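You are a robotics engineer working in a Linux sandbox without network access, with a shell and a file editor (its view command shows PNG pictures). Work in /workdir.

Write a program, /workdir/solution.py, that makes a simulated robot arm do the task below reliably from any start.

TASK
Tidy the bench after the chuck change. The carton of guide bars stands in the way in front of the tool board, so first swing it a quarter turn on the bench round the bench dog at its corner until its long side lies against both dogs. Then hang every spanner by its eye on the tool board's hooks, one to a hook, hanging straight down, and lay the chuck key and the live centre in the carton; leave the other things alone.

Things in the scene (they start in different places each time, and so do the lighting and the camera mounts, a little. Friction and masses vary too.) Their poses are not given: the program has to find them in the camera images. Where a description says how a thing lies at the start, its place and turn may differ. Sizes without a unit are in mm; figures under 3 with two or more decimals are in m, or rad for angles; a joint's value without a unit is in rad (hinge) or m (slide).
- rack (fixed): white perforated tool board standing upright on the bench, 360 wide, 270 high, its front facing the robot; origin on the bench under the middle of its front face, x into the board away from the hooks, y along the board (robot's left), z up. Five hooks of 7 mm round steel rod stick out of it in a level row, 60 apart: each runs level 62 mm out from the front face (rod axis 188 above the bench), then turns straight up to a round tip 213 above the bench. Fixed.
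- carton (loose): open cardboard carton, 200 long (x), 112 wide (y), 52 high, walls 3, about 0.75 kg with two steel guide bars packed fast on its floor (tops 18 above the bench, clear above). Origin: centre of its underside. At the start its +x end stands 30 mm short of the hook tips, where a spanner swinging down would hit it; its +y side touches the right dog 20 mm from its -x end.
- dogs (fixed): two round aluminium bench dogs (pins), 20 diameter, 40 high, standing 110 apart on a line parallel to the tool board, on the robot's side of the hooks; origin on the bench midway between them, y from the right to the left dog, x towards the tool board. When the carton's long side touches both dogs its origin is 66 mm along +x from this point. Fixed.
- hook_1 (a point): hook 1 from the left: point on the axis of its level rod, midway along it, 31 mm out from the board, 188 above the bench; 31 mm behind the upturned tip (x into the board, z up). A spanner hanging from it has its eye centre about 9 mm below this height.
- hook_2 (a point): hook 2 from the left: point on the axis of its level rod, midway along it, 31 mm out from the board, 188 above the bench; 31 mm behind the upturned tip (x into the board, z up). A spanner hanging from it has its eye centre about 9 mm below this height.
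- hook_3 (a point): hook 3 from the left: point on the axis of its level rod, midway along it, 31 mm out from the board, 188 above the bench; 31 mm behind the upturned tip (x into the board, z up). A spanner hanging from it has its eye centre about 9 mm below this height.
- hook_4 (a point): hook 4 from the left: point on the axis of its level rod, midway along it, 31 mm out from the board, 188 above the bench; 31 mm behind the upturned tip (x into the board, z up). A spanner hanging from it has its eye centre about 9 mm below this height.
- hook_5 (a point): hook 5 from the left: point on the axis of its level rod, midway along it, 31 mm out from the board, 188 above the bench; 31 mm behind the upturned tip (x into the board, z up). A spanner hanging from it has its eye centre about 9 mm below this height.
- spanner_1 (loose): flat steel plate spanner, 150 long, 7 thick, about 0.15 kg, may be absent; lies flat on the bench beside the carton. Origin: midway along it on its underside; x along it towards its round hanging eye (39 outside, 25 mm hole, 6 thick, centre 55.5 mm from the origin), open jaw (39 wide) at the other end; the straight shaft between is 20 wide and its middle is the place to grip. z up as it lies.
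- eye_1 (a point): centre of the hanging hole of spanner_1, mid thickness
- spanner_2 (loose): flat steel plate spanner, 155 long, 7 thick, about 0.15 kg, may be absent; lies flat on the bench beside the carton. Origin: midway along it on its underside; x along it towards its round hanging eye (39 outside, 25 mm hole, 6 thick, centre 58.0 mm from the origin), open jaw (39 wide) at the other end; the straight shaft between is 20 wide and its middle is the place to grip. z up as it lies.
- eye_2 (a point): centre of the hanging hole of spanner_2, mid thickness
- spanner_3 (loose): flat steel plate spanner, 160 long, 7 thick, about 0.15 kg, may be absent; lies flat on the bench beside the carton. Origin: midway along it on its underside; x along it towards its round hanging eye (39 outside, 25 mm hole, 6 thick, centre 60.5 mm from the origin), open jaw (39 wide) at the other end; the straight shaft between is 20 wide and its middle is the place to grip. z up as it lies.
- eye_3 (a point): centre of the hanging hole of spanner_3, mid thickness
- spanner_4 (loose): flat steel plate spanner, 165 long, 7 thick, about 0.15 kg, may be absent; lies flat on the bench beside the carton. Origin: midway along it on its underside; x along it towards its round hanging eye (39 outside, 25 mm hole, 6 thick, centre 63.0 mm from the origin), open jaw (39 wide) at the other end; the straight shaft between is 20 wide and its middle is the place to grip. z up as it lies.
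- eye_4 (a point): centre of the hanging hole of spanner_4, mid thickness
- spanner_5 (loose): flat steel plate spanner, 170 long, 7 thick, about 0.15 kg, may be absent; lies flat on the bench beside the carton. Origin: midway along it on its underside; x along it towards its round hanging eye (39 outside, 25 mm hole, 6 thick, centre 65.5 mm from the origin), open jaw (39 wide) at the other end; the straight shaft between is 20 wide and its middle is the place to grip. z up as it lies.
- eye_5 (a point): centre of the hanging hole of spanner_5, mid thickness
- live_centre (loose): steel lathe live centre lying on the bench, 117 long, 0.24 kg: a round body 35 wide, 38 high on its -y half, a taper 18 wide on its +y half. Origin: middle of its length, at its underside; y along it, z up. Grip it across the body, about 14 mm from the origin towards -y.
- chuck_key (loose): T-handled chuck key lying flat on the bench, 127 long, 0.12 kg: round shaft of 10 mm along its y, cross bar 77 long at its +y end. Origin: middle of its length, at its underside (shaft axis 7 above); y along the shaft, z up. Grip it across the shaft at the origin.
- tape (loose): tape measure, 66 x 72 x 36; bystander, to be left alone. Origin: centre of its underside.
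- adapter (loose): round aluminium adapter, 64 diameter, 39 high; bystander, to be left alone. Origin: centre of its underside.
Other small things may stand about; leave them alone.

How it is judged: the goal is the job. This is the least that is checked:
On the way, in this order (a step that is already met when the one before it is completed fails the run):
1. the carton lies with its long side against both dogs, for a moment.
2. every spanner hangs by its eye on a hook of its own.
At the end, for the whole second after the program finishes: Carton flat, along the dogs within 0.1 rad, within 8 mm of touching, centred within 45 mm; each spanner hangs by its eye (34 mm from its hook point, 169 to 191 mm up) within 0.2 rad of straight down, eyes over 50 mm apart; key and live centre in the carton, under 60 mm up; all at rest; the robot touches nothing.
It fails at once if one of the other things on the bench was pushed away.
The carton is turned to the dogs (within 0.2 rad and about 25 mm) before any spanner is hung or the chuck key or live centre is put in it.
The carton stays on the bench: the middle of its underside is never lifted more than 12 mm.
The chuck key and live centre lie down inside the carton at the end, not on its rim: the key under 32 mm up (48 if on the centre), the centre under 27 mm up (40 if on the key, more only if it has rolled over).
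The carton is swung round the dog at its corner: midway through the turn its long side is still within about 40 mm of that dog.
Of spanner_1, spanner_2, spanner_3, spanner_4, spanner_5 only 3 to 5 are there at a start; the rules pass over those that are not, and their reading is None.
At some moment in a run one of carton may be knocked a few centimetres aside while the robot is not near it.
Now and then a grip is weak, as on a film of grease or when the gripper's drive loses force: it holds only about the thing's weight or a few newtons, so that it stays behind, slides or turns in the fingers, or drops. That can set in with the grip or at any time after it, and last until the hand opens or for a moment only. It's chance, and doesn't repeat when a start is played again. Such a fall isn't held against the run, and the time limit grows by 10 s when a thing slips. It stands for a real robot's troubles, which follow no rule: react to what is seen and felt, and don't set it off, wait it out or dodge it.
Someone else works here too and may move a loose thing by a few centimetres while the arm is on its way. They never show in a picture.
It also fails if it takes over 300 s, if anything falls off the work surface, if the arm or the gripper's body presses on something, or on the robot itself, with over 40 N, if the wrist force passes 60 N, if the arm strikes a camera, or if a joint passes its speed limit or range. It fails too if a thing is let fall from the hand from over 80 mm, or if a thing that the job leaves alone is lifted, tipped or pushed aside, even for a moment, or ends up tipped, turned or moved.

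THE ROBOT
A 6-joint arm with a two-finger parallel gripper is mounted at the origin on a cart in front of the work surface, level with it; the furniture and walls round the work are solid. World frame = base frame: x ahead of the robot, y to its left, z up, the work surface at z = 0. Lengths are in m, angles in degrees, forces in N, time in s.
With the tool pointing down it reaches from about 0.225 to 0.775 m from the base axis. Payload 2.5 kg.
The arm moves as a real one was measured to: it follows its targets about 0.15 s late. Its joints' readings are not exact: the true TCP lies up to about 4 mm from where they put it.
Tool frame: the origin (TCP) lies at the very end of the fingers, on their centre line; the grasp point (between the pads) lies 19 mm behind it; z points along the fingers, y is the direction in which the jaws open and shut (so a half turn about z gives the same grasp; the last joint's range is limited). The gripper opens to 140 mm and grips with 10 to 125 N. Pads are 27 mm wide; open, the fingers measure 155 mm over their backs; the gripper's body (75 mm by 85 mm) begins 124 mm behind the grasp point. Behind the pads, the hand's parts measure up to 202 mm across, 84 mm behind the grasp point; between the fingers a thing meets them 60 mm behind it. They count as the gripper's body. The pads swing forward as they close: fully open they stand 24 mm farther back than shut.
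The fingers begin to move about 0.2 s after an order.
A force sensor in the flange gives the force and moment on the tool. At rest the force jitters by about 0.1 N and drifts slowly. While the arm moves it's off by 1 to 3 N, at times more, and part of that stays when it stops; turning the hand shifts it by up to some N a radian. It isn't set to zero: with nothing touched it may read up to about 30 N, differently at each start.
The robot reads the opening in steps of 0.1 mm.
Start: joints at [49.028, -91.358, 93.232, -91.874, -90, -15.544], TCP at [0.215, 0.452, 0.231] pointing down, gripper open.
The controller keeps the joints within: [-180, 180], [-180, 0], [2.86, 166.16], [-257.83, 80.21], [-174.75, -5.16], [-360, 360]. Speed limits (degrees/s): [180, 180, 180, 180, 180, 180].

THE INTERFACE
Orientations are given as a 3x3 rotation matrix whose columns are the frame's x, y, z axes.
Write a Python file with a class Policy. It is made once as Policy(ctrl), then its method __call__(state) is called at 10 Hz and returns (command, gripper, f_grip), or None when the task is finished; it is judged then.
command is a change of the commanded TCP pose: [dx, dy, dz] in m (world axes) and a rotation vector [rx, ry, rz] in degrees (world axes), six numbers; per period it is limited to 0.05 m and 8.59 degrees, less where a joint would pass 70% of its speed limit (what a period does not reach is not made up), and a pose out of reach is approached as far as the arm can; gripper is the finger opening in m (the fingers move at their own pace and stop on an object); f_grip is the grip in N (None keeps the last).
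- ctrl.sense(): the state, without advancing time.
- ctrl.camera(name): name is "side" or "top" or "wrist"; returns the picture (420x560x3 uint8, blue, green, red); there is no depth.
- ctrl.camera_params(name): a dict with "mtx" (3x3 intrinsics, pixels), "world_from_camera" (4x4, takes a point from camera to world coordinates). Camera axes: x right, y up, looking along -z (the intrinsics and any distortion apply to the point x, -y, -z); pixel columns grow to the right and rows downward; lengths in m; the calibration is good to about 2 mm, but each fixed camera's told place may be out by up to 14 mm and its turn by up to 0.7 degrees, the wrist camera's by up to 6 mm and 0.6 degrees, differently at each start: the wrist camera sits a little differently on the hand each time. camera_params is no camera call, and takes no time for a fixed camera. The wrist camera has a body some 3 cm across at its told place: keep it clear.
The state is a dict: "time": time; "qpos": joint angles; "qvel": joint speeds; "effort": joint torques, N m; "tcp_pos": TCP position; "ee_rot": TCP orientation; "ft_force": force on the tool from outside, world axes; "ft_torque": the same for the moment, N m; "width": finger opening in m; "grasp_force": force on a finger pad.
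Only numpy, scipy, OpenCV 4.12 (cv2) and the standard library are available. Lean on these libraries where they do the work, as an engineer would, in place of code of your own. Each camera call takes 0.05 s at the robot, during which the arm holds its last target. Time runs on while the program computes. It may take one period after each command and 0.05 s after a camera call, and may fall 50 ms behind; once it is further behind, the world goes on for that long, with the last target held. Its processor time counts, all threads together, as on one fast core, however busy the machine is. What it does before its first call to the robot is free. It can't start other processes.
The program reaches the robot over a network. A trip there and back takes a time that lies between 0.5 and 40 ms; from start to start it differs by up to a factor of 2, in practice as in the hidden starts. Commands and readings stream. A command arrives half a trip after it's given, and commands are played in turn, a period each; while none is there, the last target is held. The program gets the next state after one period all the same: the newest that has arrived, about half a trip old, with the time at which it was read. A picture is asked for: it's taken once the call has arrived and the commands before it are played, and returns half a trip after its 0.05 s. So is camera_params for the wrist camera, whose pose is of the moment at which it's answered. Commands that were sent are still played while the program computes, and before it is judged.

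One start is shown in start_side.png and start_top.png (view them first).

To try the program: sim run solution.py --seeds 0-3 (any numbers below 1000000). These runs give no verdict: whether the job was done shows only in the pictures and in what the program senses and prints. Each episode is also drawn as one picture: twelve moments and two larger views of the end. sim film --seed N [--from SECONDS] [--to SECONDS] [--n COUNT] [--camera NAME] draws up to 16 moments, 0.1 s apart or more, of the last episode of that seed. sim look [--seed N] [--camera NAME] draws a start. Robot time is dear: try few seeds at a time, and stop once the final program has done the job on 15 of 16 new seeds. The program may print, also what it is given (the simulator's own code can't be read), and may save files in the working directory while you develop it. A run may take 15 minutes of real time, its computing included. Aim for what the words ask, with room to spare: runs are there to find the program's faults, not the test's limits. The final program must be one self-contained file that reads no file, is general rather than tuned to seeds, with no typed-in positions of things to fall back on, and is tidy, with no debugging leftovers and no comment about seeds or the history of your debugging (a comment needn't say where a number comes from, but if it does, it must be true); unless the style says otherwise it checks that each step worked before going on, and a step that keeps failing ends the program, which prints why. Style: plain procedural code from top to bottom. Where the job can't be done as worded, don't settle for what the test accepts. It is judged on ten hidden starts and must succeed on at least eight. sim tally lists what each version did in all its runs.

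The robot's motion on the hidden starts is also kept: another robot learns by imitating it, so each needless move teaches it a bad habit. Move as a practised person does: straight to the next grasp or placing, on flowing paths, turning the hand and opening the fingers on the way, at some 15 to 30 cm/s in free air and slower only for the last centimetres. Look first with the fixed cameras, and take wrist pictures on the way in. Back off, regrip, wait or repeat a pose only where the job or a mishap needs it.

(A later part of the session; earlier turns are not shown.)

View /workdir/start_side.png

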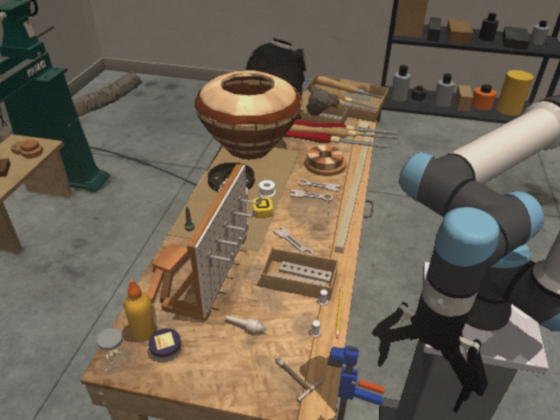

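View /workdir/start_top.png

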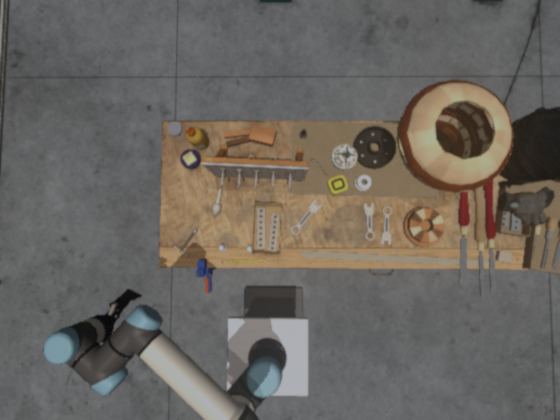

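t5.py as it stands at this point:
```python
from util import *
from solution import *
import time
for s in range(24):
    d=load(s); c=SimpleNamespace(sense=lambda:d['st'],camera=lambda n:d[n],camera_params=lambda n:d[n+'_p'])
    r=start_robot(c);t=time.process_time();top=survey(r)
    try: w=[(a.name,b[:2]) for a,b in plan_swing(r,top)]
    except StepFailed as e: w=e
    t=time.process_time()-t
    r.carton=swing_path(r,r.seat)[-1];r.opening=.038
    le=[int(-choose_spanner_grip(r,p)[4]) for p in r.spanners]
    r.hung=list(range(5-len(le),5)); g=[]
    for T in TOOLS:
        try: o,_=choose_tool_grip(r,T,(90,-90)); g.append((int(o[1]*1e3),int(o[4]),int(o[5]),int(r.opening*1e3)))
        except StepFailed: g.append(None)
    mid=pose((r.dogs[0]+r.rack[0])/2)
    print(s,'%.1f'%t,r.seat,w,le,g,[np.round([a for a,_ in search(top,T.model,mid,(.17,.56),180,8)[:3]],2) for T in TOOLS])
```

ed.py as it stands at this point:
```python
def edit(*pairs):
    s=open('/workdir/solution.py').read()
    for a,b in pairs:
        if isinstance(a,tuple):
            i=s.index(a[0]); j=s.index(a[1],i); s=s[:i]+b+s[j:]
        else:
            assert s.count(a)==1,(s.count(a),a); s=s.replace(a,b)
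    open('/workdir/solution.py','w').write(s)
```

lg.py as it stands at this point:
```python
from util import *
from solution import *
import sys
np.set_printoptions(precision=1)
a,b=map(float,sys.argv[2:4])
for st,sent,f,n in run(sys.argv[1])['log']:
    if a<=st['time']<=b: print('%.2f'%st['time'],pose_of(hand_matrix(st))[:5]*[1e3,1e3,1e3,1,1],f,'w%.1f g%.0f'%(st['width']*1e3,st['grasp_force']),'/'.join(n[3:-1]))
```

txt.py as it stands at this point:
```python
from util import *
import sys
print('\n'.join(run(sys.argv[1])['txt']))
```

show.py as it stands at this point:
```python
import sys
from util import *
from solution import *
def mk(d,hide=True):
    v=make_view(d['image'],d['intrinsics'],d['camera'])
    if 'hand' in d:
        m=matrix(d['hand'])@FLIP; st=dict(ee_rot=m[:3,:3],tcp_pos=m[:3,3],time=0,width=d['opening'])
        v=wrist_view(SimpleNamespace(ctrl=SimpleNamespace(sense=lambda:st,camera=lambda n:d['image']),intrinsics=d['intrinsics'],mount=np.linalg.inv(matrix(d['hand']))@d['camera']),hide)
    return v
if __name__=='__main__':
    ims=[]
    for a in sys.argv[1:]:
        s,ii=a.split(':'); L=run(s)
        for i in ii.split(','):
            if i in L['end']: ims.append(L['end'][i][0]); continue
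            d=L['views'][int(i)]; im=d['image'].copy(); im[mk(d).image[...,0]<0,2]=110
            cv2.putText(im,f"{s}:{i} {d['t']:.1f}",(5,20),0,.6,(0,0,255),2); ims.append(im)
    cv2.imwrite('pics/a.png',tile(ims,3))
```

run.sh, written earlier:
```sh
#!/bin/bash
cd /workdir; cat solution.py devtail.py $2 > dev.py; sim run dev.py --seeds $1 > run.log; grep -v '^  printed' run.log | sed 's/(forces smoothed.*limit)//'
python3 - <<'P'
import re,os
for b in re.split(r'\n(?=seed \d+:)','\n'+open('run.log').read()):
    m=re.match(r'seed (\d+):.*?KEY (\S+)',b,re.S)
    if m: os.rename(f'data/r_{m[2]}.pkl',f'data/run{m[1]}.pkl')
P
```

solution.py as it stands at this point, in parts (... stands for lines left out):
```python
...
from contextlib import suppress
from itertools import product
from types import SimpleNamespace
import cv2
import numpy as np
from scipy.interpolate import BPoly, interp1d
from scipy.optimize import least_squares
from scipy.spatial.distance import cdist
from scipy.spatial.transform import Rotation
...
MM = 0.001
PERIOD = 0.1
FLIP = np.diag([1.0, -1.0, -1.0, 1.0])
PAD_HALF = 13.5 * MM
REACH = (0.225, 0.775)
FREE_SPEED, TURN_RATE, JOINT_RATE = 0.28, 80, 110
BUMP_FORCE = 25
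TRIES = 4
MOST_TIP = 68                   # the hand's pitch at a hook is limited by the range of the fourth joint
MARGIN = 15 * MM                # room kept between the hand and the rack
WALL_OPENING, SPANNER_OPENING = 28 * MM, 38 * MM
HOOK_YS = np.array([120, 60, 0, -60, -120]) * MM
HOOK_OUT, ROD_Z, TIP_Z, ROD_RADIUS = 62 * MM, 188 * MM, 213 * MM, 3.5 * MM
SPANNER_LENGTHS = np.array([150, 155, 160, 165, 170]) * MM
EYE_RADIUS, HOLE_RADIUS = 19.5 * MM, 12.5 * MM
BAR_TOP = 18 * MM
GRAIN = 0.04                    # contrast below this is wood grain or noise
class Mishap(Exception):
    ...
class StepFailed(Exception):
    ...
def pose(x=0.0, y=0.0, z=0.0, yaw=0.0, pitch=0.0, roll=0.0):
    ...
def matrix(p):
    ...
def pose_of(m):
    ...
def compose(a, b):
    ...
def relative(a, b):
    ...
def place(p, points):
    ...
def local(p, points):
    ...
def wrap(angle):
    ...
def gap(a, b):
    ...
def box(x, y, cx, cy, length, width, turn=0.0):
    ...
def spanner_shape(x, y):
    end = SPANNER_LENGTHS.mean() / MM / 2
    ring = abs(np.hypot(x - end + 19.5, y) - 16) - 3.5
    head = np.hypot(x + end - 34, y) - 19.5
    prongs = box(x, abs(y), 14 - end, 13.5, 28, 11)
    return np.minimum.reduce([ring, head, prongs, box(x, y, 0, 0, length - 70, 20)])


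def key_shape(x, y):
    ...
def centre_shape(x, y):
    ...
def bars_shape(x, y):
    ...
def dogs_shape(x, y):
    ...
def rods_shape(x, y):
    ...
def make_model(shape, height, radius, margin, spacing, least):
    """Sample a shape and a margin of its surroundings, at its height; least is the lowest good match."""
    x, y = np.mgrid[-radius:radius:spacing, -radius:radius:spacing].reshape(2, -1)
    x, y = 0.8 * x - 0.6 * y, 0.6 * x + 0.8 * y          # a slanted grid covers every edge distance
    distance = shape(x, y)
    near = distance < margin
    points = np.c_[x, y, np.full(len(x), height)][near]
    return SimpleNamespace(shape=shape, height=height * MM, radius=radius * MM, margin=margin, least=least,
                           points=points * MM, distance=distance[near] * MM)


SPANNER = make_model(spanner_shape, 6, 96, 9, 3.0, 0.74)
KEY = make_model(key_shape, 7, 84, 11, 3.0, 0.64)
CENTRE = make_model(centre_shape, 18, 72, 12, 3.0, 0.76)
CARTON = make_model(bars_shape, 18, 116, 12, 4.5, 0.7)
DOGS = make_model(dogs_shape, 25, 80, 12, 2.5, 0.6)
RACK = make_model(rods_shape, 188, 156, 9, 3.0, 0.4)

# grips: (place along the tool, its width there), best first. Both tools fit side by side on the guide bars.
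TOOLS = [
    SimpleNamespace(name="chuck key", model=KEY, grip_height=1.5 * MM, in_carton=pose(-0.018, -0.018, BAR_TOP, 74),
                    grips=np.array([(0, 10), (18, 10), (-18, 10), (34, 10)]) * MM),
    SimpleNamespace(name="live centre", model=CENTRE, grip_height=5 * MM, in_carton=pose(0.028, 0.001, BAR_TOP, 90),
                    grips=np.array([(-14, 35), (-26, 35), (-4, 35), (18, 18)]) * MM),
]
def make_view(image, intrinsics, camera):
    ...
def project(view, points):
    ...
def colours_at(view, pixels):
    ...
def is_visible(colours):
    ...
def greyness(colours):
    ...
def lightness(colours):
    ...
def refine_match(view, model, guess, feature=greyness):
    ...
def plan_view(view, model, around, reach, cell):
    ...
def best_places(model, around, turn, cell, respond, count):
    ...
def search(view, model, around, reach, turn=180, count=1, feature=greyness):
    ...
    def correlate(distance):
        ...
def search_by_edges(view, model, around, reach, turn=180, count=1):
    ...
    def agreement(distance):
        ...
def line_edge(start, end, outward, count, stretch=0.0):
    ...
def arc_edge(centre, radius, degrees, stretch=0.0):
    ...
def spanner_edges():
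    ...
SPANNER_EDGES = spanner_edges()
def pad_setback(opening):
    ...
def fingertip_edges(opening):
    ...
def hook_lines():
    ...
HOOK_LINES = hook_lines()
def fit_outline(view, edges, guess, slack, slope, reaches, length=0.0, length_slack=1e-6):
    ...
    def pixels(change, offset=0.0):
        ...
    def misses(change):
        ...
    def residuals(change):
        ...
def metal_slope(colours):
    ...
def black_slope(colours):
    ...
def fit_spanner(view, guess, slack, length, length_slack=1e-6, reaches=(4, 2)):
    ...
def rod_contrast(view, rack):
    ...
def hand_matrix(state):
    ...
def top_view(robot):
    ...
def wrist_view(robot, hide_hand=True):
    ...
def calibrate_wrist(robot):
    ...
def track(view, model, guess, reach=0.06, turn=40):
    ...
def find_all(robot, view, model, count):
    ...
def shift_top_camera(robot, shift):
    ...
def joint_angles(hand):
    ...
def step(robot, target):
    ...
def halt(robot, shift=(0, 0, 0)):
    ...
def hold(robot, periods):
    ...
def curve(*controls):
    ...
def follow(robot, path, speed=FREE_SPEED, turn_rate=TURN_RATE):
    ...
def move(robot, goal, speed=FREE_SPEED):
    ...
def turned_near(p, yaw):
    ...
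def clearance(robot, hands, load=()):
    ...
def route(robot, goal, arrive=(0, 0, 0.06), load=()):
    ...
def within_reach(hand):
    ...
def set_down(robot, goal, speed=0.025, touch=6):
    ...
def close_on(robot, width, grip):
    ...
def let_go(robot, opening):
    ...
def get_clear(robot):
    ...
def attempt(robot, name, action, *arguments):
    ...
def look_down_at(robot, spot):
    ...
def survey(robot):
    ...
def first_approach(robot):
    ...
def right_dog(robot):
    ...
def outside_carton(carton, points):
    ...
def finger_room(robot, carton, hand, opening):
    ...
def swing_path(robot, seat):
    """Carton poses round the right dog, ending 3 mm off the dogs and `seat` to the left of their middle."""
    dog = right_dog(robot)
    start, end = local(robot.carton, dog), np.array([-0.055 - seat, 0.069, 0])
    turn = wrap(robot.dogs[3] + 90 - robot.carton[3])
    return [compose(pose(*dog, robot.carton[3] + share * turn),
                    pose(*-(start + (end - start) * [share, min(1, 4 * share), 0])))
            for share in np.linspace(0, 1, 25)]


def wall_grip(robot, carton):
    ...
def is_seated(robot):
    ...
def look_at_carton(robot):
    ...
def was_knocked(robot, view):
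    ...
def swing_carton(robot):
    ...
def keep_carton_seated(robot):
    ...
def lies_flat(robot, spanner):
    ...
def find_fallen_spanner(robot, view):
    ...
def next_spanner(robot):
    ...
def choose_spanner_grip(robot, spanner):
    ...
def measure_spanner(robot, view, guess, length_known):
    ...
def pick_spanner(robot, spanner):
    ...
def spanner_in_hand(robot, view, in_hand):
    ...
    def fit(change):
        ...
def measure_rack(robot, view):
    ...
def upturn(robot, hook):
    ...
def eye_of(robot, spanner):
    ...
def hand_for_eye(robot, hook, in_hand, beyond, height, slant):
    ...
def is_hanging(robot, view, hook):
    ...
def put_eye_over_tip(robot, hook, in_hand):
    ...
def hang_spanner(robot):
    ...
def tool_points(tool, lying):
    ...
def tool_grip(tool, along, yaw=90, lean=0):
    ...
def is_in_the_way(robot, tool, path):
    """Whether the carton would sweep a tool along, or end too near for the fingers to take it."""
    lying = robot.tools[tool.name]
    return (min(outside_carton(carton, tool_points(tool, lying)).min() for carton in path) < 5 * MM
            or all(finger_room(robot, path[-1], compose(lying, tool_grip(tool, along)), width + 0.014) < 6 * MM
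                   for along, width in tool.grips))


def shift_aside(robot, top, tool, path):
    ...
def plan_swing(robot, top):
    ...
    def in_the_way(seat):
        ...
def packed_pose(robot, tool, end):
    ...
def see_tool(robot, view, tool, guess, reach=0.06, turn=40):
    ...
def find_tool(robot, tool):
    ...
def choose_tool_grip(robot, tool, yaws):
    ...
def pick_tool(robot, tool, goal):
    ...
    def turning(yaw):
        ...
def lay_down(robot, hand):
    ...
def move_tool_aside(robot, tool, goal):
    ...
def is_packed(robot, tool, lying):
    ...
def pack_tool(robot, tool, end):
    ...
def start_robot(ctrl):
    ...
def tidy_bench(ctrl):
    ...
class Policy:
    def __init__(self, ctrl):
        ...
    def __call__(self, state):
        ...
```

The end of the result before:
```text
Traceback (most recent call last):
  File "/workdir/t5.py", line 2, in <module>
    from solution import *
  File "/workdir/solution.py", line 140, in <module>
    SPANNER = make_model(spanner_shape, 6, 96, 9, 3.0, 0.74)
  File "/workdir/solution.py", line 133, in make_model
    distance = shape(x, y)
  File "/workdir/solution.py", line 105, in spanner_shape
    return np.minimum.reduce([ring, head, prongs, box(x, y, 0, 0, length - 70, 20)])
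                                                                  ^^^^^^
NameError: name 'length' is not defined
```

```bash
cd /workdir; sed -i 's/length - 70, 20/2 * end - 70, 20/' solution.py; OPENBLAS_NUM_THREADS=1 python3 t5.py
```

```text
0 0.6 -0.01 [] [20, 20, -5, 20] [(0, 0, 0, 36), (-14, 0, 0, 61)] [array([0.82, 0.52, 0.51]), array([0.91, 0.75, 0.71])]
1 0.8 -0.01 [('chuck key', array([-0.02,  0.07]))] [20, 20, 15] [(18, 0, 0, 36), (-14, 0, 0, 61)] [array([0.79, 0.58, 0.54]), array([0.94, 0.76, 0.73])]
2 0.6 -0.01 [] [20, 20, 20, 20] [(0, 0, 0, 36), (-14, 0, 0, 61)] [array([0.77, 0.52, 0.52]), array([0.92, 0.74, 0.74])]
3 0.5 -0.01 [] [20, 20, 20] [(0, 0, 0, 36), (-14, 0, 0, 61)] [array([0.78, 0.51, 0.5 ]), array([0.93, 0.72, 0.7 ])]
4 0.5 -0.026 [] [20, 5, 20, 20] [(0, 0, 0, 36), (-14, 0, 0, 61)] [array([0.77, 0.53, 0.53]), array([0.92, 0.74, 0.72])]
5 0.5 -0.01 [] [15, 20, 20] [(0, 0, 0, 36), (-14, 0, 0, 61)] [array([0.77, 0.55, 0.53]), array([0.92, 0.76, 0.74])]
6 0.5 -0.01 [] [0, 20, 15, 20, 20] [(0, 0, 0, 36), (18, 0, 0, 44)] [array([0.81, 0.54, 0.52]), array([0.93, 0.73, 0.73])]
7 0.5 -0.01 [] [20, 20, 20, 20] [(0, 0, 0, 36), (-14, 0, 0, 61)] [array([0.83, 0.53, 0.52]), array([0.93, 0.75, 0.71])]
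8 0.5 -0.01 [] [20, 20, 20] [(0, 0, 0, 36), (-14, 0, 0, 61)] [array([0.77, 0.55, 0.51]), array([0.92, 0.75, 0.71])]
9 0.7 -0.01 [('live centre', array([0.  , 0.06]))] [0, 10, 20, 20] [(0, 0, 0, 36), (-26, 0, 0, 61)] [array([0.76, 0.55, 0.53]), array([0.92, 0.75, 0.72])]
10 0.5 -0.01 [] [5, 20, 20, 20] [(0, 0, 0, 36), (-14, 0, 0, 61)] [array([0.79, 0.58, 0.53]), array([0.93, 0.75, 0.71])]
11 0.5 -0.01 [] [20, 20, 20] [(0, 0, 0, 36), (-14, 0, 0, 61)] [array([0.83, 0.55, 0.54]), array([0.89, 0.75, 0.72])]
12 0.6 -0.01 [] [20, 20, 20, 20, 20] [(0, 0, 0, 36), (-14, 0, 0, 61)] [array([0.76, 0.5 , 0.48]), array([0.93, 0.73, 0.72])]
13 0.5 -0.01 [] [20, 20, 20, 20, 20] [(0, 0, 0, 36), (18, 10, 0, 44)] [array([0.82, 0.54, 0.52]), array([0.93, 0.75, 0.7 ])]
14 0.7 -0.01 [('chuck key', array([0.  , 0.06]))] [5, 20, 20, 20, 20] [(0, 0, 0, 36), (-14, 0, 0, 61)] [array([0.83, 0.54, 0.52]), array([0.91, 0.74, 0.72])]
15 0.7 -0.01 [('chuck key', array([0.  , 0.04]))] [20, 20, 20] [(0, 0, 0, 36), (-14, 0, 0, 61)] [array([0.75, 0.54, 0.53]), array([0.92, 0.73, 0.72])]
16 0.6 -0.01 [] [0, 20, 20] [(0, 0, 0, 36), (-14, 0, 0, 61)] [array([0.78, 0.53, 0.51]), array([0.91, 0.74, 0.69])]
17 0.5 -0.01 [] [10, 20, 20, 20] [(0, 0, 0, 36), (-14, 0, 0, 61)] [array([0.8 , 0.53, 0.51]), array([0.93, 0.73, 0.72])]
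18 0.7 -0.01 [('chuck key', array([0.03, 0.05]))] [20, 20, 20] [(18, 0, 0, 36), (-14, 0, 0, 61)] [array([0.81, 0.52, 0.52]), array([0.91, 0.74, 0.72])]
19 0.7 -0.01 [('chuck key', array([0.  , 0.05]))] [20, 20, 20, 20] [(0, 0, 0, 36), (-14, 0, 0, 61)] [array([0.71, 0.51, 0.51]), array([0.93, 0.71, 0.71])]
20 0.5 -0.01 [] [-5, 20, 20, 20] [(0, 0, 0, 36), (-14, 0, 0, 61)] [array([0.85, 0.6 , 0.52]), array([0.93, 0.71, 0.69])]
21 0.5 -0.01 [] [20, 0, 20, 20, 20] [(0, 0, 0, 36), (-14, 0, 0, 61)] [array([0.77, 0.53, 0.51]), array([0.89, 0.74, 0.73])]
22 0.5 -0.01 [] [20, 20, 20] [(0, 0, 0, 36), (-14, 0, 0, 61)] [array([0.78, 0.53, 0.52]), array([0.9 , 0.75, 0.71])]
23 0.5 -0.026 [] [10, 20, 20, 20] [(-18, 10, 0, 24), (-14, 0, 0, 61)] [array([0.81, 0.58, 0.52]), array([0.93, 0.75, 0.73])]
```

```bash
cd /workdir; python3 - <<'E'
from ed import edit
edit(("[share, min(1, 4 * share), 0]","np.clip([2.2 * share - 0.4, 4 * share, 0], 0, 1)"),
("for carton in path) < 5 * MM","for carton in path) < 3 * MM"),
(", (-26, 35), (-4, 35), (18, 18)]",", (-24, 35), (-4, 35)]"),("3.0, 0.76)","3.0, 0.77)"))
E
OPENBLAS_NUM_THREADS=1 python3 t5.py | cut -d'[' -f1-6 | cut -c1-140; ./run.sh 1; ./run.sh 4-6
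```

```text
0 0.6 -0.01 [] [20, 20, -5, 20] [(0, 0, 0, 36), (-14, 0, 0, 61)] [array([0.82, 0.52, 0.51]), array(
1 0.8 -0.01 [('chuck key', array([-0.02,  0.07]))] [20, 20, 15] [(18, 0, 0, 36), (-14, 0, 0, 61)] [array(
2 0.6 -0.01 [] [20, 20, 20, 20] [(0, 0, 0, 36), (-14, 0, 0, 61)] [array([0.77, 0.52, 0.52]), array(
3 0.6 -0.01 [] [20, 20, 20] [(0, 0, 0, 36), (-14, 0, 0, 61)] [array([0.78, 0.51, 0.5 ]), array(
4 0.6 -0.026 [] [20, 5, 20, 20] [(0, 0, 0, 36), (-14, 0, 0, 61)] [array([0.77, 0.53, 0.53]), array(
5 0.6 -0.01 [] [15, 20, 20] [(0, 0, 0, 36), (-14, 0, 0, 61)] [array([0.77, 0.55, 0.53]), array(
6 0.5 -0.01 [] [0, 20, 15, 20, 20] [(0, 0, 0, 36), (-4, 10, 0, 61)] [array([0.81, 0.54, 0.52]), array(
7 0.6 -0.01 [] [20, 20, 20, 20] [(0, 0, 0, 36), (-14, 0, 0, 61)] [array([0.83, 0.53, 0.52]), array(
8 0.5 -0.01 [] [20, 20, 20] [(0, 0, 0, 36), (-14, 0, 0, 61)] [array([0.77, 0.55, 0.51]), array(
9 0.7 -0.01 [('live centre', array([0.  , 0.06]))] [0, 10, 20, 20] [(0, 0, 0, 36), (-24, 0, 0, 61)] [array(
10 0.6 -0.01 [] [5, 20, 20, 20] [(0, 0, 0, 36), (-14, 0, 0, 61)] [array([0.79, 0.58, 0.53]), array(
11 0.6 -0.01 [] [20, 20, 20] [(0, 0, 0, 36), (-14, 0, 0, 61)] [array([0.83, 0.55, 0.54]), array(
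12 0.6 -0.01 [] [20, 20, 20, 20, 20] [(0, 0, 0, 36), (-14, 0, 0, 61)] [array([0.76, 0.5 , 0.48]), array(
13 0.5 -0.01 [] [20, 20, 20, 20, 20] [(0, 0, 0, 36), (-4, 20, 0, 61)] [array([0.82, 0.54, 0.52]), array(
14 0.8 -0.01 [('chuck key', array([0.  , 0.06]))] [5, 20, 20, 20, 20] [(0, 0, 0, 36), (-14, 0, 0, 61)] [array(
15 0.6 -0.026 [] [20, 20, 20] [(0, 0, 0, 36), (-14, 0, 0, 61)] [array([0.75, 0.54, 0.53]), array(
16 0.6 -0.01 [] [0, 20, 20] [(0, 0, 0, 36), (-14, 0, 0, 61)] [array([0.78, 0.53, 0.51]), array(
17 0.6 -0.01 [] [10, 20, 20, 20] [(0, 0, 0, 36), (-14, 0, 0, 61)] [array([0.8 , 0.53, 0.51]), array(
18 0.7 -0.01 [('chuck key', array([0.03, 0.05]))] [20, 20, 20] [(18, 0, 0, 36), (-14, 0, 0, 61)] [array(
19 0.7 -0.01 [('chuck key', array([0.  , 0.05]))] [20, 20, 20, 20] [(0, 0, 0, 36), (-14, 0, 0, 61)] [array(
20 0.6 -0.01 [] [-5, 20, 20, 20] [(0, 0, 0, 36), (-14, 0, 0, 61)] [array([0.85, 0.6 , 0.52]), array(
21 0.6 -0.01 [] [20, 0, 20, 20, 20] [(0, 0, 0, 36), (-14, 0, 0, 61)] [array([0.77, 0.53, 0.51]), array(
22 0.5 -0.01 [] [20, 20, 20] [(0, 0, 0, 36), (-14, 0, 0, 61)] [array([0.78, 0.53, 0.52]), array(
23 0.5 -0.018 [] [10, 20, 20, 20] [(-18, 10, 0, 24), (-14, 0, 0, 61)] [array([0.81, 0.58, 0.52]), array(
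seed 1: ran (69.93 s, 3.33 s of it while the program computed)
  peaks : {'wrist_N': 21.85, 'joint_speed': 0.62}; upsets: ['carton knocked at 42.6 s']
    19.7 s, hanging a spanner: it slipped out of the fingers
    Done: 3 spanners hung, chuck key and live centre in the carton.
    KEY 0.495798 hung [2, 3, 4]
seed 1 drawn, picture: /workdir/pics/film_34_1.png
1 run
seed 4: ran (68.21 s, 1.63 s of it while the program computed)
  peaks : {'wrist_N': 10.09, 'joint_speed': 0.62}
    Stopped at 66.5 s: the carton is not seen
    KEY 0.499629 hung [1, 2, 3, 4]
seed 5: ran (64.1 s, 1.53 s of it while the program computed)
  peaks : {'wrist_N': 21.27, 'joint_speed': 0.61}; upsets: ['carton knocked at 24.4 s']
    29.4 s: the carton has been knocked aside
    Stopped at 62.3 s: the carton is not seen
    KEY 0.476561 hung [2, 3, 4]
seed 6: ran (86.53 s, 3.42 s of it while the program computed)
  peaks : {'wrist_N': 22.39, 'joint_speed': 0.62}; upsets: ['carton knocked at 10.1 s']
    23.3 s, hanging a spanner: it slipped out of the fingers
    Done: 5 spanners hung, chuck key and live centre in the carton.
    KEY 0.480804 hung [0, 1, 2, 3, 4]
seed 4 drawn, picture: /workdir/pics/film_37_4.png
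seed 5 drawn, picture: /workdir/pics/film_37_5.png
seed 6 drawn, picture: /workdir/pics/film_37_6.png
3 run
```

```bash
cd /workdir; python3 lg.py 1 18.2 20; python3 lg.py 6 21.8 23.6; python3 txt.py 1 | cut -c1-200 | grep -vE '<(fit|find_fallen_spanner|<listcomp>) ' | sed -n '1,48p'; for s in 1 4 5 6; do echo; python3 txt.py $s | grep -E 'is_hanging|was_knocked|look_at|edges <<gen' | cut -c1-150|tail -22; done; python3 show.py 1:wrist 4:wrist,top 5:wrist,side 6:wrist
```

View /workdir/pics/a.png

```text
18.27 [ 512.2 -201.5   19.9   44.4  -15. ] [ 0.1 -0.2  0. ] w38.0 g0 pick_spanner/set_down
18.37 [ 512.2 -201.    16.1   44.4  -15. ] [-0.1 -0.1  0.3] w38.0 g0 pick_spanner/set_down
18.47 [ 512.2 -200.7   12.8   44.4  -15. ] [-0.5 -0.4  0.3] w38.0 g0 pick_spanner/set_down
18.57 [ 512.3 -200.6   10.5   44.3  -15. ] [-0.5 -0.1  0.1] w38.0 g0 pick_spanner/set_down
18.67 [ 512.3 -200.5    8.9   44.3  -15. ] [ 0.5 -0.3 -0.3] w38.0 g0 pick_spanner/set_down
18.77 [ 512.4 -200.4    8.    44.3  -15. ] [ 0.4  0.5 -0.1] w38.0 g0 pick_spanner/close_on/hold
18.87 [ 512.4 -200.4    7.6   44.3  -15. ] [ 0.3 -0.5 -0. ] w38.0 g0 pick_spanner/close_on/hold
18.97 [ 512.4 -200.4    7.5   44.3  -15. ] [ 0.1 -0.4 -0.1] w38.0 g0 pick_spanner/close_on/hold
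19.07 [ 512.5 -200.4    7.6   44.3  -15. ] [-1.4  3.2 12.4] w16.5 g40 pick_spanner/close_on/hold
19.17 [ 512.6 -200.5    7.8   44.3  -15. ] [0.  0.2 3.2] w15.7 g51 pick_spanner/move/follow
19.27 [ 512.4 -200.4    7.9   44.3  -15. ] [-0.2 -0.7 -2.8] w15.7 g51 pick_spanner/move/follow
19.37 [ 512.2 -200.3    9.9   44.3  -15. ] [ 0.3 -0.1 -2.5] w18.6 g16 pick_spanner/move/follow
19.47 [ 512.3 -200.3   15.1   44.3  -15. ] [-0.6 -0.3 -1.7] w18.6 g13 follow
19.57 [ 512.2 -200.2   23.8   44.3  -14.9] [-0.1  0.4 -0.9] w12.2 g0 follow
19.67 [ 512.5 -199.    37.5   43.7  -14.5] [-1.3 -0.1 -0.2] w0.0 g0 hold
19.77 [ 512.8 -195.9   54.7   42.5  -13.5] [ 0.8 -0.6  0.1] w0.0 g0 hold
19.87 [ 513.  -191.7   71.3   41.   -12.2] [0.1 0.1 0.7] w0.0 g0 hold
19.97 [ 513.1 -187.2   85.1   39.5  -11. ] [-0.4  0.5  1.1] w0.0 g0 let_go/hold
21.80 [ 528.2 -267.2   32.8 -176.1  -20. ] [ 0.2  0.9 -1. ] w38.0 g0 pick_spanner/set_down
22.02 [ 527.9 -267.2   24.2 -176.2  -20. ] [ 0.2  0.3 -0. ] w38.0 g0 pick_spanner/set_down
22.12 [ 527.9 -267.2   21.  -176.2  -20. ] [-0.7 -0.2 -0.3] w38.0 g0 pick_spanner/set_down
22.22 [ 527.8 -267.1   17.1 -176.2  -20. ] [-0.   0.3 -0.1] w38.0 g0 pick_spanner/set_down
22.32 [ 527.6 -267.1   13.7 -176.2  -20. ] [-0.5  0.2 -0.8] w38.0 g0 pick_spanner/set_down
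22.42 [ 527.4 -267.1   11.3 -176.2  -20. ] [-0.1 -0.5 -0.5] w38.0 g0 pick_spanner/set_down
22.52 [ 527.3 -267.     9.8 -176.2  -20. ] [-0.1  0.4 -0.2] w38.0 g0 pick_spanner/set_down
22.62 [ 527.2 -267.     8.8 -176.2  -20. ] [ 0.2 -0.  -0.6] w38.0 g0 pick_spanner/close_on/hold
22.72 [ 527.2 -267.     8.5 -176.2  -20. ] [-0.4  0.7 -0.6] w38.0 g0 pick_spanner/close_on/hold
22.82 [ 527.2 -267.     8.4 -176.2  -20. ] [-0.1 -0.  -0.6] w38.0 g0 pick_spanner/close_on/hold
22.92 [ 527.3 -267.1    8.5 -176.2  -20. ] [-0.7  1.1  8.1] w16.5 g38 pick_spanner/close_on/hold
23.02 [ 527.4 -267.2    8.7 -176.2  -20. ] [ 0.  -0.1  2.7] w15.6 g51 pick_spanner/move/follow
23.12 [ 527.2 -267.     8.7 -176.2  -20. ] [-0.1  0.1 -2.3] w15.6 g50 pick_spanner/move/follow
23.22 [ 527.1 -266.9   10.8 -176.2  -20. ] [ 0.5 -0.7 -0.2] w19.3 g5 pick_spanner/move/follow
23.32 [ 527.1 -266.9   16.1 -176.2  -20. ] [ 0.  -0.5 -0.7] w3.5 g0 hold
23.42 [ 527.2 -267.    24.3 -176.2  -20. ] [-0.1  0.1 -0.5] w0.0 g0 hold
23.52 [ 527.3 -267.1   33.5 -176.2  -20. ] [ 0.  -0.5  0.2] w0.0 g0 hold
0.0 v0 find_all <survey ([ 513.4 -450.5    0.   174.4    0.     0. ], [ 511.9 -293.5    0.  -173.7    0.     0. ], [ 503.6 -178.5    0.    44.9    0.     0. ])
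0.0 v0 find_all <survey ([467.6 224.8   0.   23.8   0.    0. ])
0.0 v0 find_all <survey ([546.1 347.2   0.   55.9   0.    0. ])
0.0 v1 fit_outline <calibrate_wrist (0.95, [209.6 451.4 230.9  64.9   0.    0. ], 0.0000)
2.0 v2 fit_outline <calibrate_wrist (1.00, [334.1 280.5 203.3  38.2   0.   -0. ], 0.0000)
2.4 v3 track <first_approach [425.2  91.5   0.    2.8   0.    0. ]
2.4 v3 choose_tool_grip <pick_tool ([  0.    0.    1.5 -90.    0.    0. ], 0.0100)
3.6 v4 track <see_tool [478.9 207.    0.   24.5   0.    0. ]
3.6 v4 see_tool <pick_tool [478.9 207.    0.   24.5   0.    0. ]
4.1 v5 track <see_tool [478.9 207.    0.   24.5   0.    0. ]
4.1 v5 see_tool <pick_tool [478.9 207.    0.   24.5   0.    0. ]
4.4 v6 track <see_tool [478.9 207.    0.   24.5   0.    0. ]
4.4 v6 see_tool <pick_tool [478.9 207.    0.   24.5   0.    0. ]
8.8 v7 track <see_tool [455.6 273.    0.   23.    0.    0. ]
8.8 v7 see_tool <move_tool_aside [455.6 273.    0.   23.    0.    0. ]
9.9 v8 track <look_at_carton [514.3 -22.    0.    2.2   0.    0. ]
10.4 v9 track <look_at_carton [515.  -22.    0.    2.8   0.    0. ]
15.8 v10 track <look_at_carton [493.1  89.3   0.   92.8   0.    0. ]
15.8 v10 is_seated <swing_carton True
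15.8 v11 track <was_knocked None
15.8 v11 was_knocked <next_spanner False
15.8 v11 is_seated <keep_carton_seated True
15.8 v11 choose_spanner_grip <pick_spanner [ -5.3   0.    4.7   0.  -15.    0. ]
17.2 v12 track <measure_spanner [ 512.4 -202.5    0.    44.2    0.     0. ]
17.2 v12 fit_spanner <measure_spanner (0.8233, [ 515.9 -200.1   -0.    44.4   -0.    -0. ], 0.1507)
17.2 v12 fit_spanner <measure_spanner (0.8233, [ 516.1 -199.7    0.6   44.4   -0.     0. ], 0.1500)
17.6 v13 track <measure_spanner [ 513.1 -199.7    0.    44.4    0.     0. ]
17.6 v13 fit_spanner <measure_spanner (0.9765, [ 515.1 -197.9    0.    44.4    0.    -0. ], 0.1514)
17.6 v13 fit_spanner <measure_spanner (0.9529, [ 515.9 -197.     2.1   44.4    0.    -0. ], 0.1500)
18.0 v14 track <measure_spanner [ 513.7 -199.2    0.    44.4    0.     0. ]
18.0 v14 fit_spanner <measure_spanner (0.9686, [ 515.  -197.8    0.    44.4    0.    -0. ], 0.1520)
18.0 v14 fit_spanner <measure_spanner (0.9216, [ 516.2 -196.7    2.8   44.3   -0.    -0. ], 0.1500)
20.3 v15 track <was_knocked [493.1  89.3   0.   92.8   0.    0. ]
20.3 v15 was_knocked <next_spanner False
20.3 v15 find_all <next_spanner ([ 523.6 -467.2    2.8  175.1    0.     0. ], [ 522.6 -310.5    2.8 -173.7    0.     0. ])
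20.3 v16 find_fallen_spanner <next_spanner [ 516.2 -196.4   -0.3   44.7   -1.5   -0.7]
20.3 v16 choose_spanner_grip <pick_spanner [ -5.3   0.    4.7   0.  -15.    0. ]
22.1 v17 track <measure_spanner [ 513.2 -198.6    2.8   44.     0.     0. ]
22.1 v17 fit_spanner <measure_spanner (0.8769, [ 516.8 -195.6    2.8   44.7   -0.    -0. ], 0.1499)
22.1 v17 fit_spanner <measure_spanner (0.8846, [ 516.5 -195.8    1.3   44.7   -0.     0. ], 0.1500)
22.5 v18 track <measure_spanner [ 514.3 -198.1    2.8   44.7    0.     0. ]
22.5 v18 fit_spanner <measure_spanner (0.9216, [ 516.8 -195.5    2.8   44.7    0.     0. ], 0.1498)
22.5 v18 fit_spanner <measure_spanner (0.9451, [ 516.6 -195.7    2.1   44.7   -0.     0. ], 0.1500)
23.0 v19 track <measure_spanner [ 514.4 -198.     2.8   44.7    0.     0. ]
23.0 v19 fit_spanner <measure_spanner (0.9247, [ 516.9 -195.4    2.7   44.6    0.    -0. ], 0.1500)
23.0 v19 fit_spanner <measure_spanner (0.9451, [ 516.8 -195.5    2.4   44.6   -0.    -0. ], 0.1500)
26.0 v20 spanner_in_hand <put_eye_over_tip [ 5.9  0.  -4.2 -0.1 13.3  0. ]
26.0 v20 fit_outline <measure_rack (1.00, [710.1  31.9   3.2   3.    0.   -0.1], 0.0000)

20.3 v15 track <was_knocked [493.1  89.3   0.   92.8   0.    0. ]
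20.3 v15 was_knocked <next_spanner False
29.7 v23 is_hanging <hang_spanner True
29.7 v24 track <was_knocked None
29.7 v24 was_knocked <next_spanner False
41.0 v31 is_hanging <hang_spanner True
41.0 v32 track <was_knocked [493.1  90.8   0.   92.2   0.    0. ]
41.0 v32 was_knocked <next_spanner False
52.8 v39 is_hanging <hang_spanner True
52.8 v40 track <was_knocked [493.9  83.3   0.   92.8   0.    0. ]
52.8 v40 was_knocked <find_tool False
58.1 v44 track <was_knocked [493.9  83.3   0.   92.8   0.    0. ]
58.1 v44 was_knocked <pack_tool False
60.2 v45 search_by_edges <<genexpr> ((0.356804, [512.2 108.2  21.1  18.8   0.    0. ]))
60.2 v45 search_by_edges <<genexpr> ((0.3252616, [540.2  78.2  43.1   2.8   0.    0. ]))
60.2 v46 track <was_knocked None
60.2 v46 was_knocked <find_tool False
65.2 v50 track <was_knocked [493.1  82.6   0.   93.9   0.    0. ]
65.2 v50 was_knocked <pack_tool False
67.4 v51 search_by_edges <<genexpr> ((0.40522045, [493.5  73.3  21.1   6.8   0.    0. ]))
67.4 v51 search_by_edges <<genexpr> ((0.45726216, [493.5  73.3  43.1   6.8   0.    0. ]))
68.0 v52 track <look_at_carton [493.1  82.1   0.   93.3   0.    0. ]

29.0 v22 is_hanging <hang_spanner True
29.0 v23 track <was_knocked None
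29.0 v23 was_knocked <next_spanner False
39.3 v30 is_hanging <hang_spanner True
39.3 v31 track <was_knocked [514.1  77.3   0.   86.1   0.    0. ]
39.3 v31 was_knocked <next_spanner False
51.0 v38 is_hanging <hang_spanner True
51.0 v39 track <was_knocked [513.4  75.1   0.   85.6   0.    0. ]
51.0 v39 was_knocked <find_tool False
57.1 v43 track <was_knocked None
57.1 v43 was_knocked <pack_tool False
59.3 v44 search_by_edges <<genexpr> ((0.3845985, [525.1  53.4  21.4 160.1   0.    0. ]))
59.3 v44 search_by_edges <<genexpr> ((0.35180992, [527.1  59.4  43.4 160.1   0.    0. ]))
59.3 v45 track <was_knocked None
59.3 v45 was_knocked <find_tool False
63.8 v49 track <was_knocked None
63.8 v49 was_knocked <pack_tool False
66.0 v50 search_by_edges <<genexpr> ((0.4066034, [511.3 100.6  21.4 176.1   0.    0. ]))
66.0 v50 search_by_edges <<genexpr> ((0.41492632, [513.3 102.6  43.4 176.1   0.    0. ]))
66.5 v51 track <look_at_carton None
66.5 v51 track <look_at_carton None
66.5 v52 track <look_at_carton None

29.4 v23 is_hanging <hang_spanner True
29.4 v24 track <was_knocked [571.   79.5   0.   90.7   0.    0. ]
29.4 v24 was_knocked <next_spanner True
31.4 v25 track <look_at_carton [569.5  81.    0.   90.2   0.    0. ]
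31.9 v26 track <look_at_carton [569.5  81.    0.   90.7   0.    0. ]
36.2 v27 track <look_at_carton [502.4 102.3   0.   86.7   0.    0. ]
46.2 v34 is_hanging <hang_spanner True
46.2 v35 track <was_knocked [505.4  97.8   0.   86.7   0.    0. ]
46.2 v35 was_knocked <find_tool False
52.0 v39 track <was_knocked None
52.0 v39 was_knocked <pack_tool False
54.2 v40 search_by_edges <<genexpr> ((0.39711902, [519.3  81.3  20.2 160.7   0.    0. ]))
54.2 v40 search_by_edges <<genexpr> ((0.35689932, [521.3  91.3  42.2 160.7   0.    0. ]))
54.2 v41 track <was_knocked None
54.2 v41 was_knocked <find_tool False
59.7 v45 track <was_knocked [502.4  97.    0.   87.3   0.    0. ]
59.7 v45 was_knocked <pack_tool False
61.9 v46 search_by_edges <<genexpr> ((0.5250999, [501.  128.3  20.2 176.7   0.    0. ]))
61.9 v46 search_by_edges <<genexpr> ((0.5499259, [503.  110.3  42.2 176.7   0.    0. ]))
62.3 v47 track <look_at_carton None
62.3 v47 track <look_at_carton None
62.3 v48 track <look_at_carton None

34.7 v29 track <was_knocked None
34.7 v29 was_knocked <next_spanner False
46.8 v36 is_hanging <hang_spanner True
46.8 v37 track <was_knocked [504.7 127.2   0.   89.4   0.    0. ]
46.8 v37 was_knocked <next_spanner False
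56.9 v44 is_hanging <hang_spanner True
56.9 v45 track <was_knocked [504.7 124.9   0.   89.4   0.    0. ]
56.9 v45 was_knocked <next_spanner False
66.9 v52 is_hanging <hang_spanner True
66.9 v53 track <was_knocked [504.7 124.9   0.   89.4   0.    0. ]
66.9 v53 was_knocked <find_tool False
73.7 v57 track <was_knocked None
73.7 v57 was_knocked <pack_tool False
76.0 v58 search_by_edges <<genexpr> ((0.48682332, [523.7 141.7  20.6  18.3   0.    0. ]))
76.0 v58 search_by_edges <<genexpr> ((0.41915306, [521.7 141.7  42.6  18.3   0.    0. ]))
76.0 v59 track <was_knocked None
76.0 v59 was_knocked <find_tool False
81.8 v63 track <was_knocked [506.2 124.2   0.   88.3   0.    0. ]
81.8 v63 was_knocked <pack_tool False
84.1 v64 search_by_edges <<genexpr> ((0.46976918, [503.3 100.2  20.6   2.3   0.    0. ]))
84.1 v64 search_by_edges <<genexpr> ((0.35143998, [505.3 106.2  42.6   2.3   0.    0. ]))
84.6 v65 track <look_at_carton [504.7 123.4   0.   88.3   0.    0. ]
```

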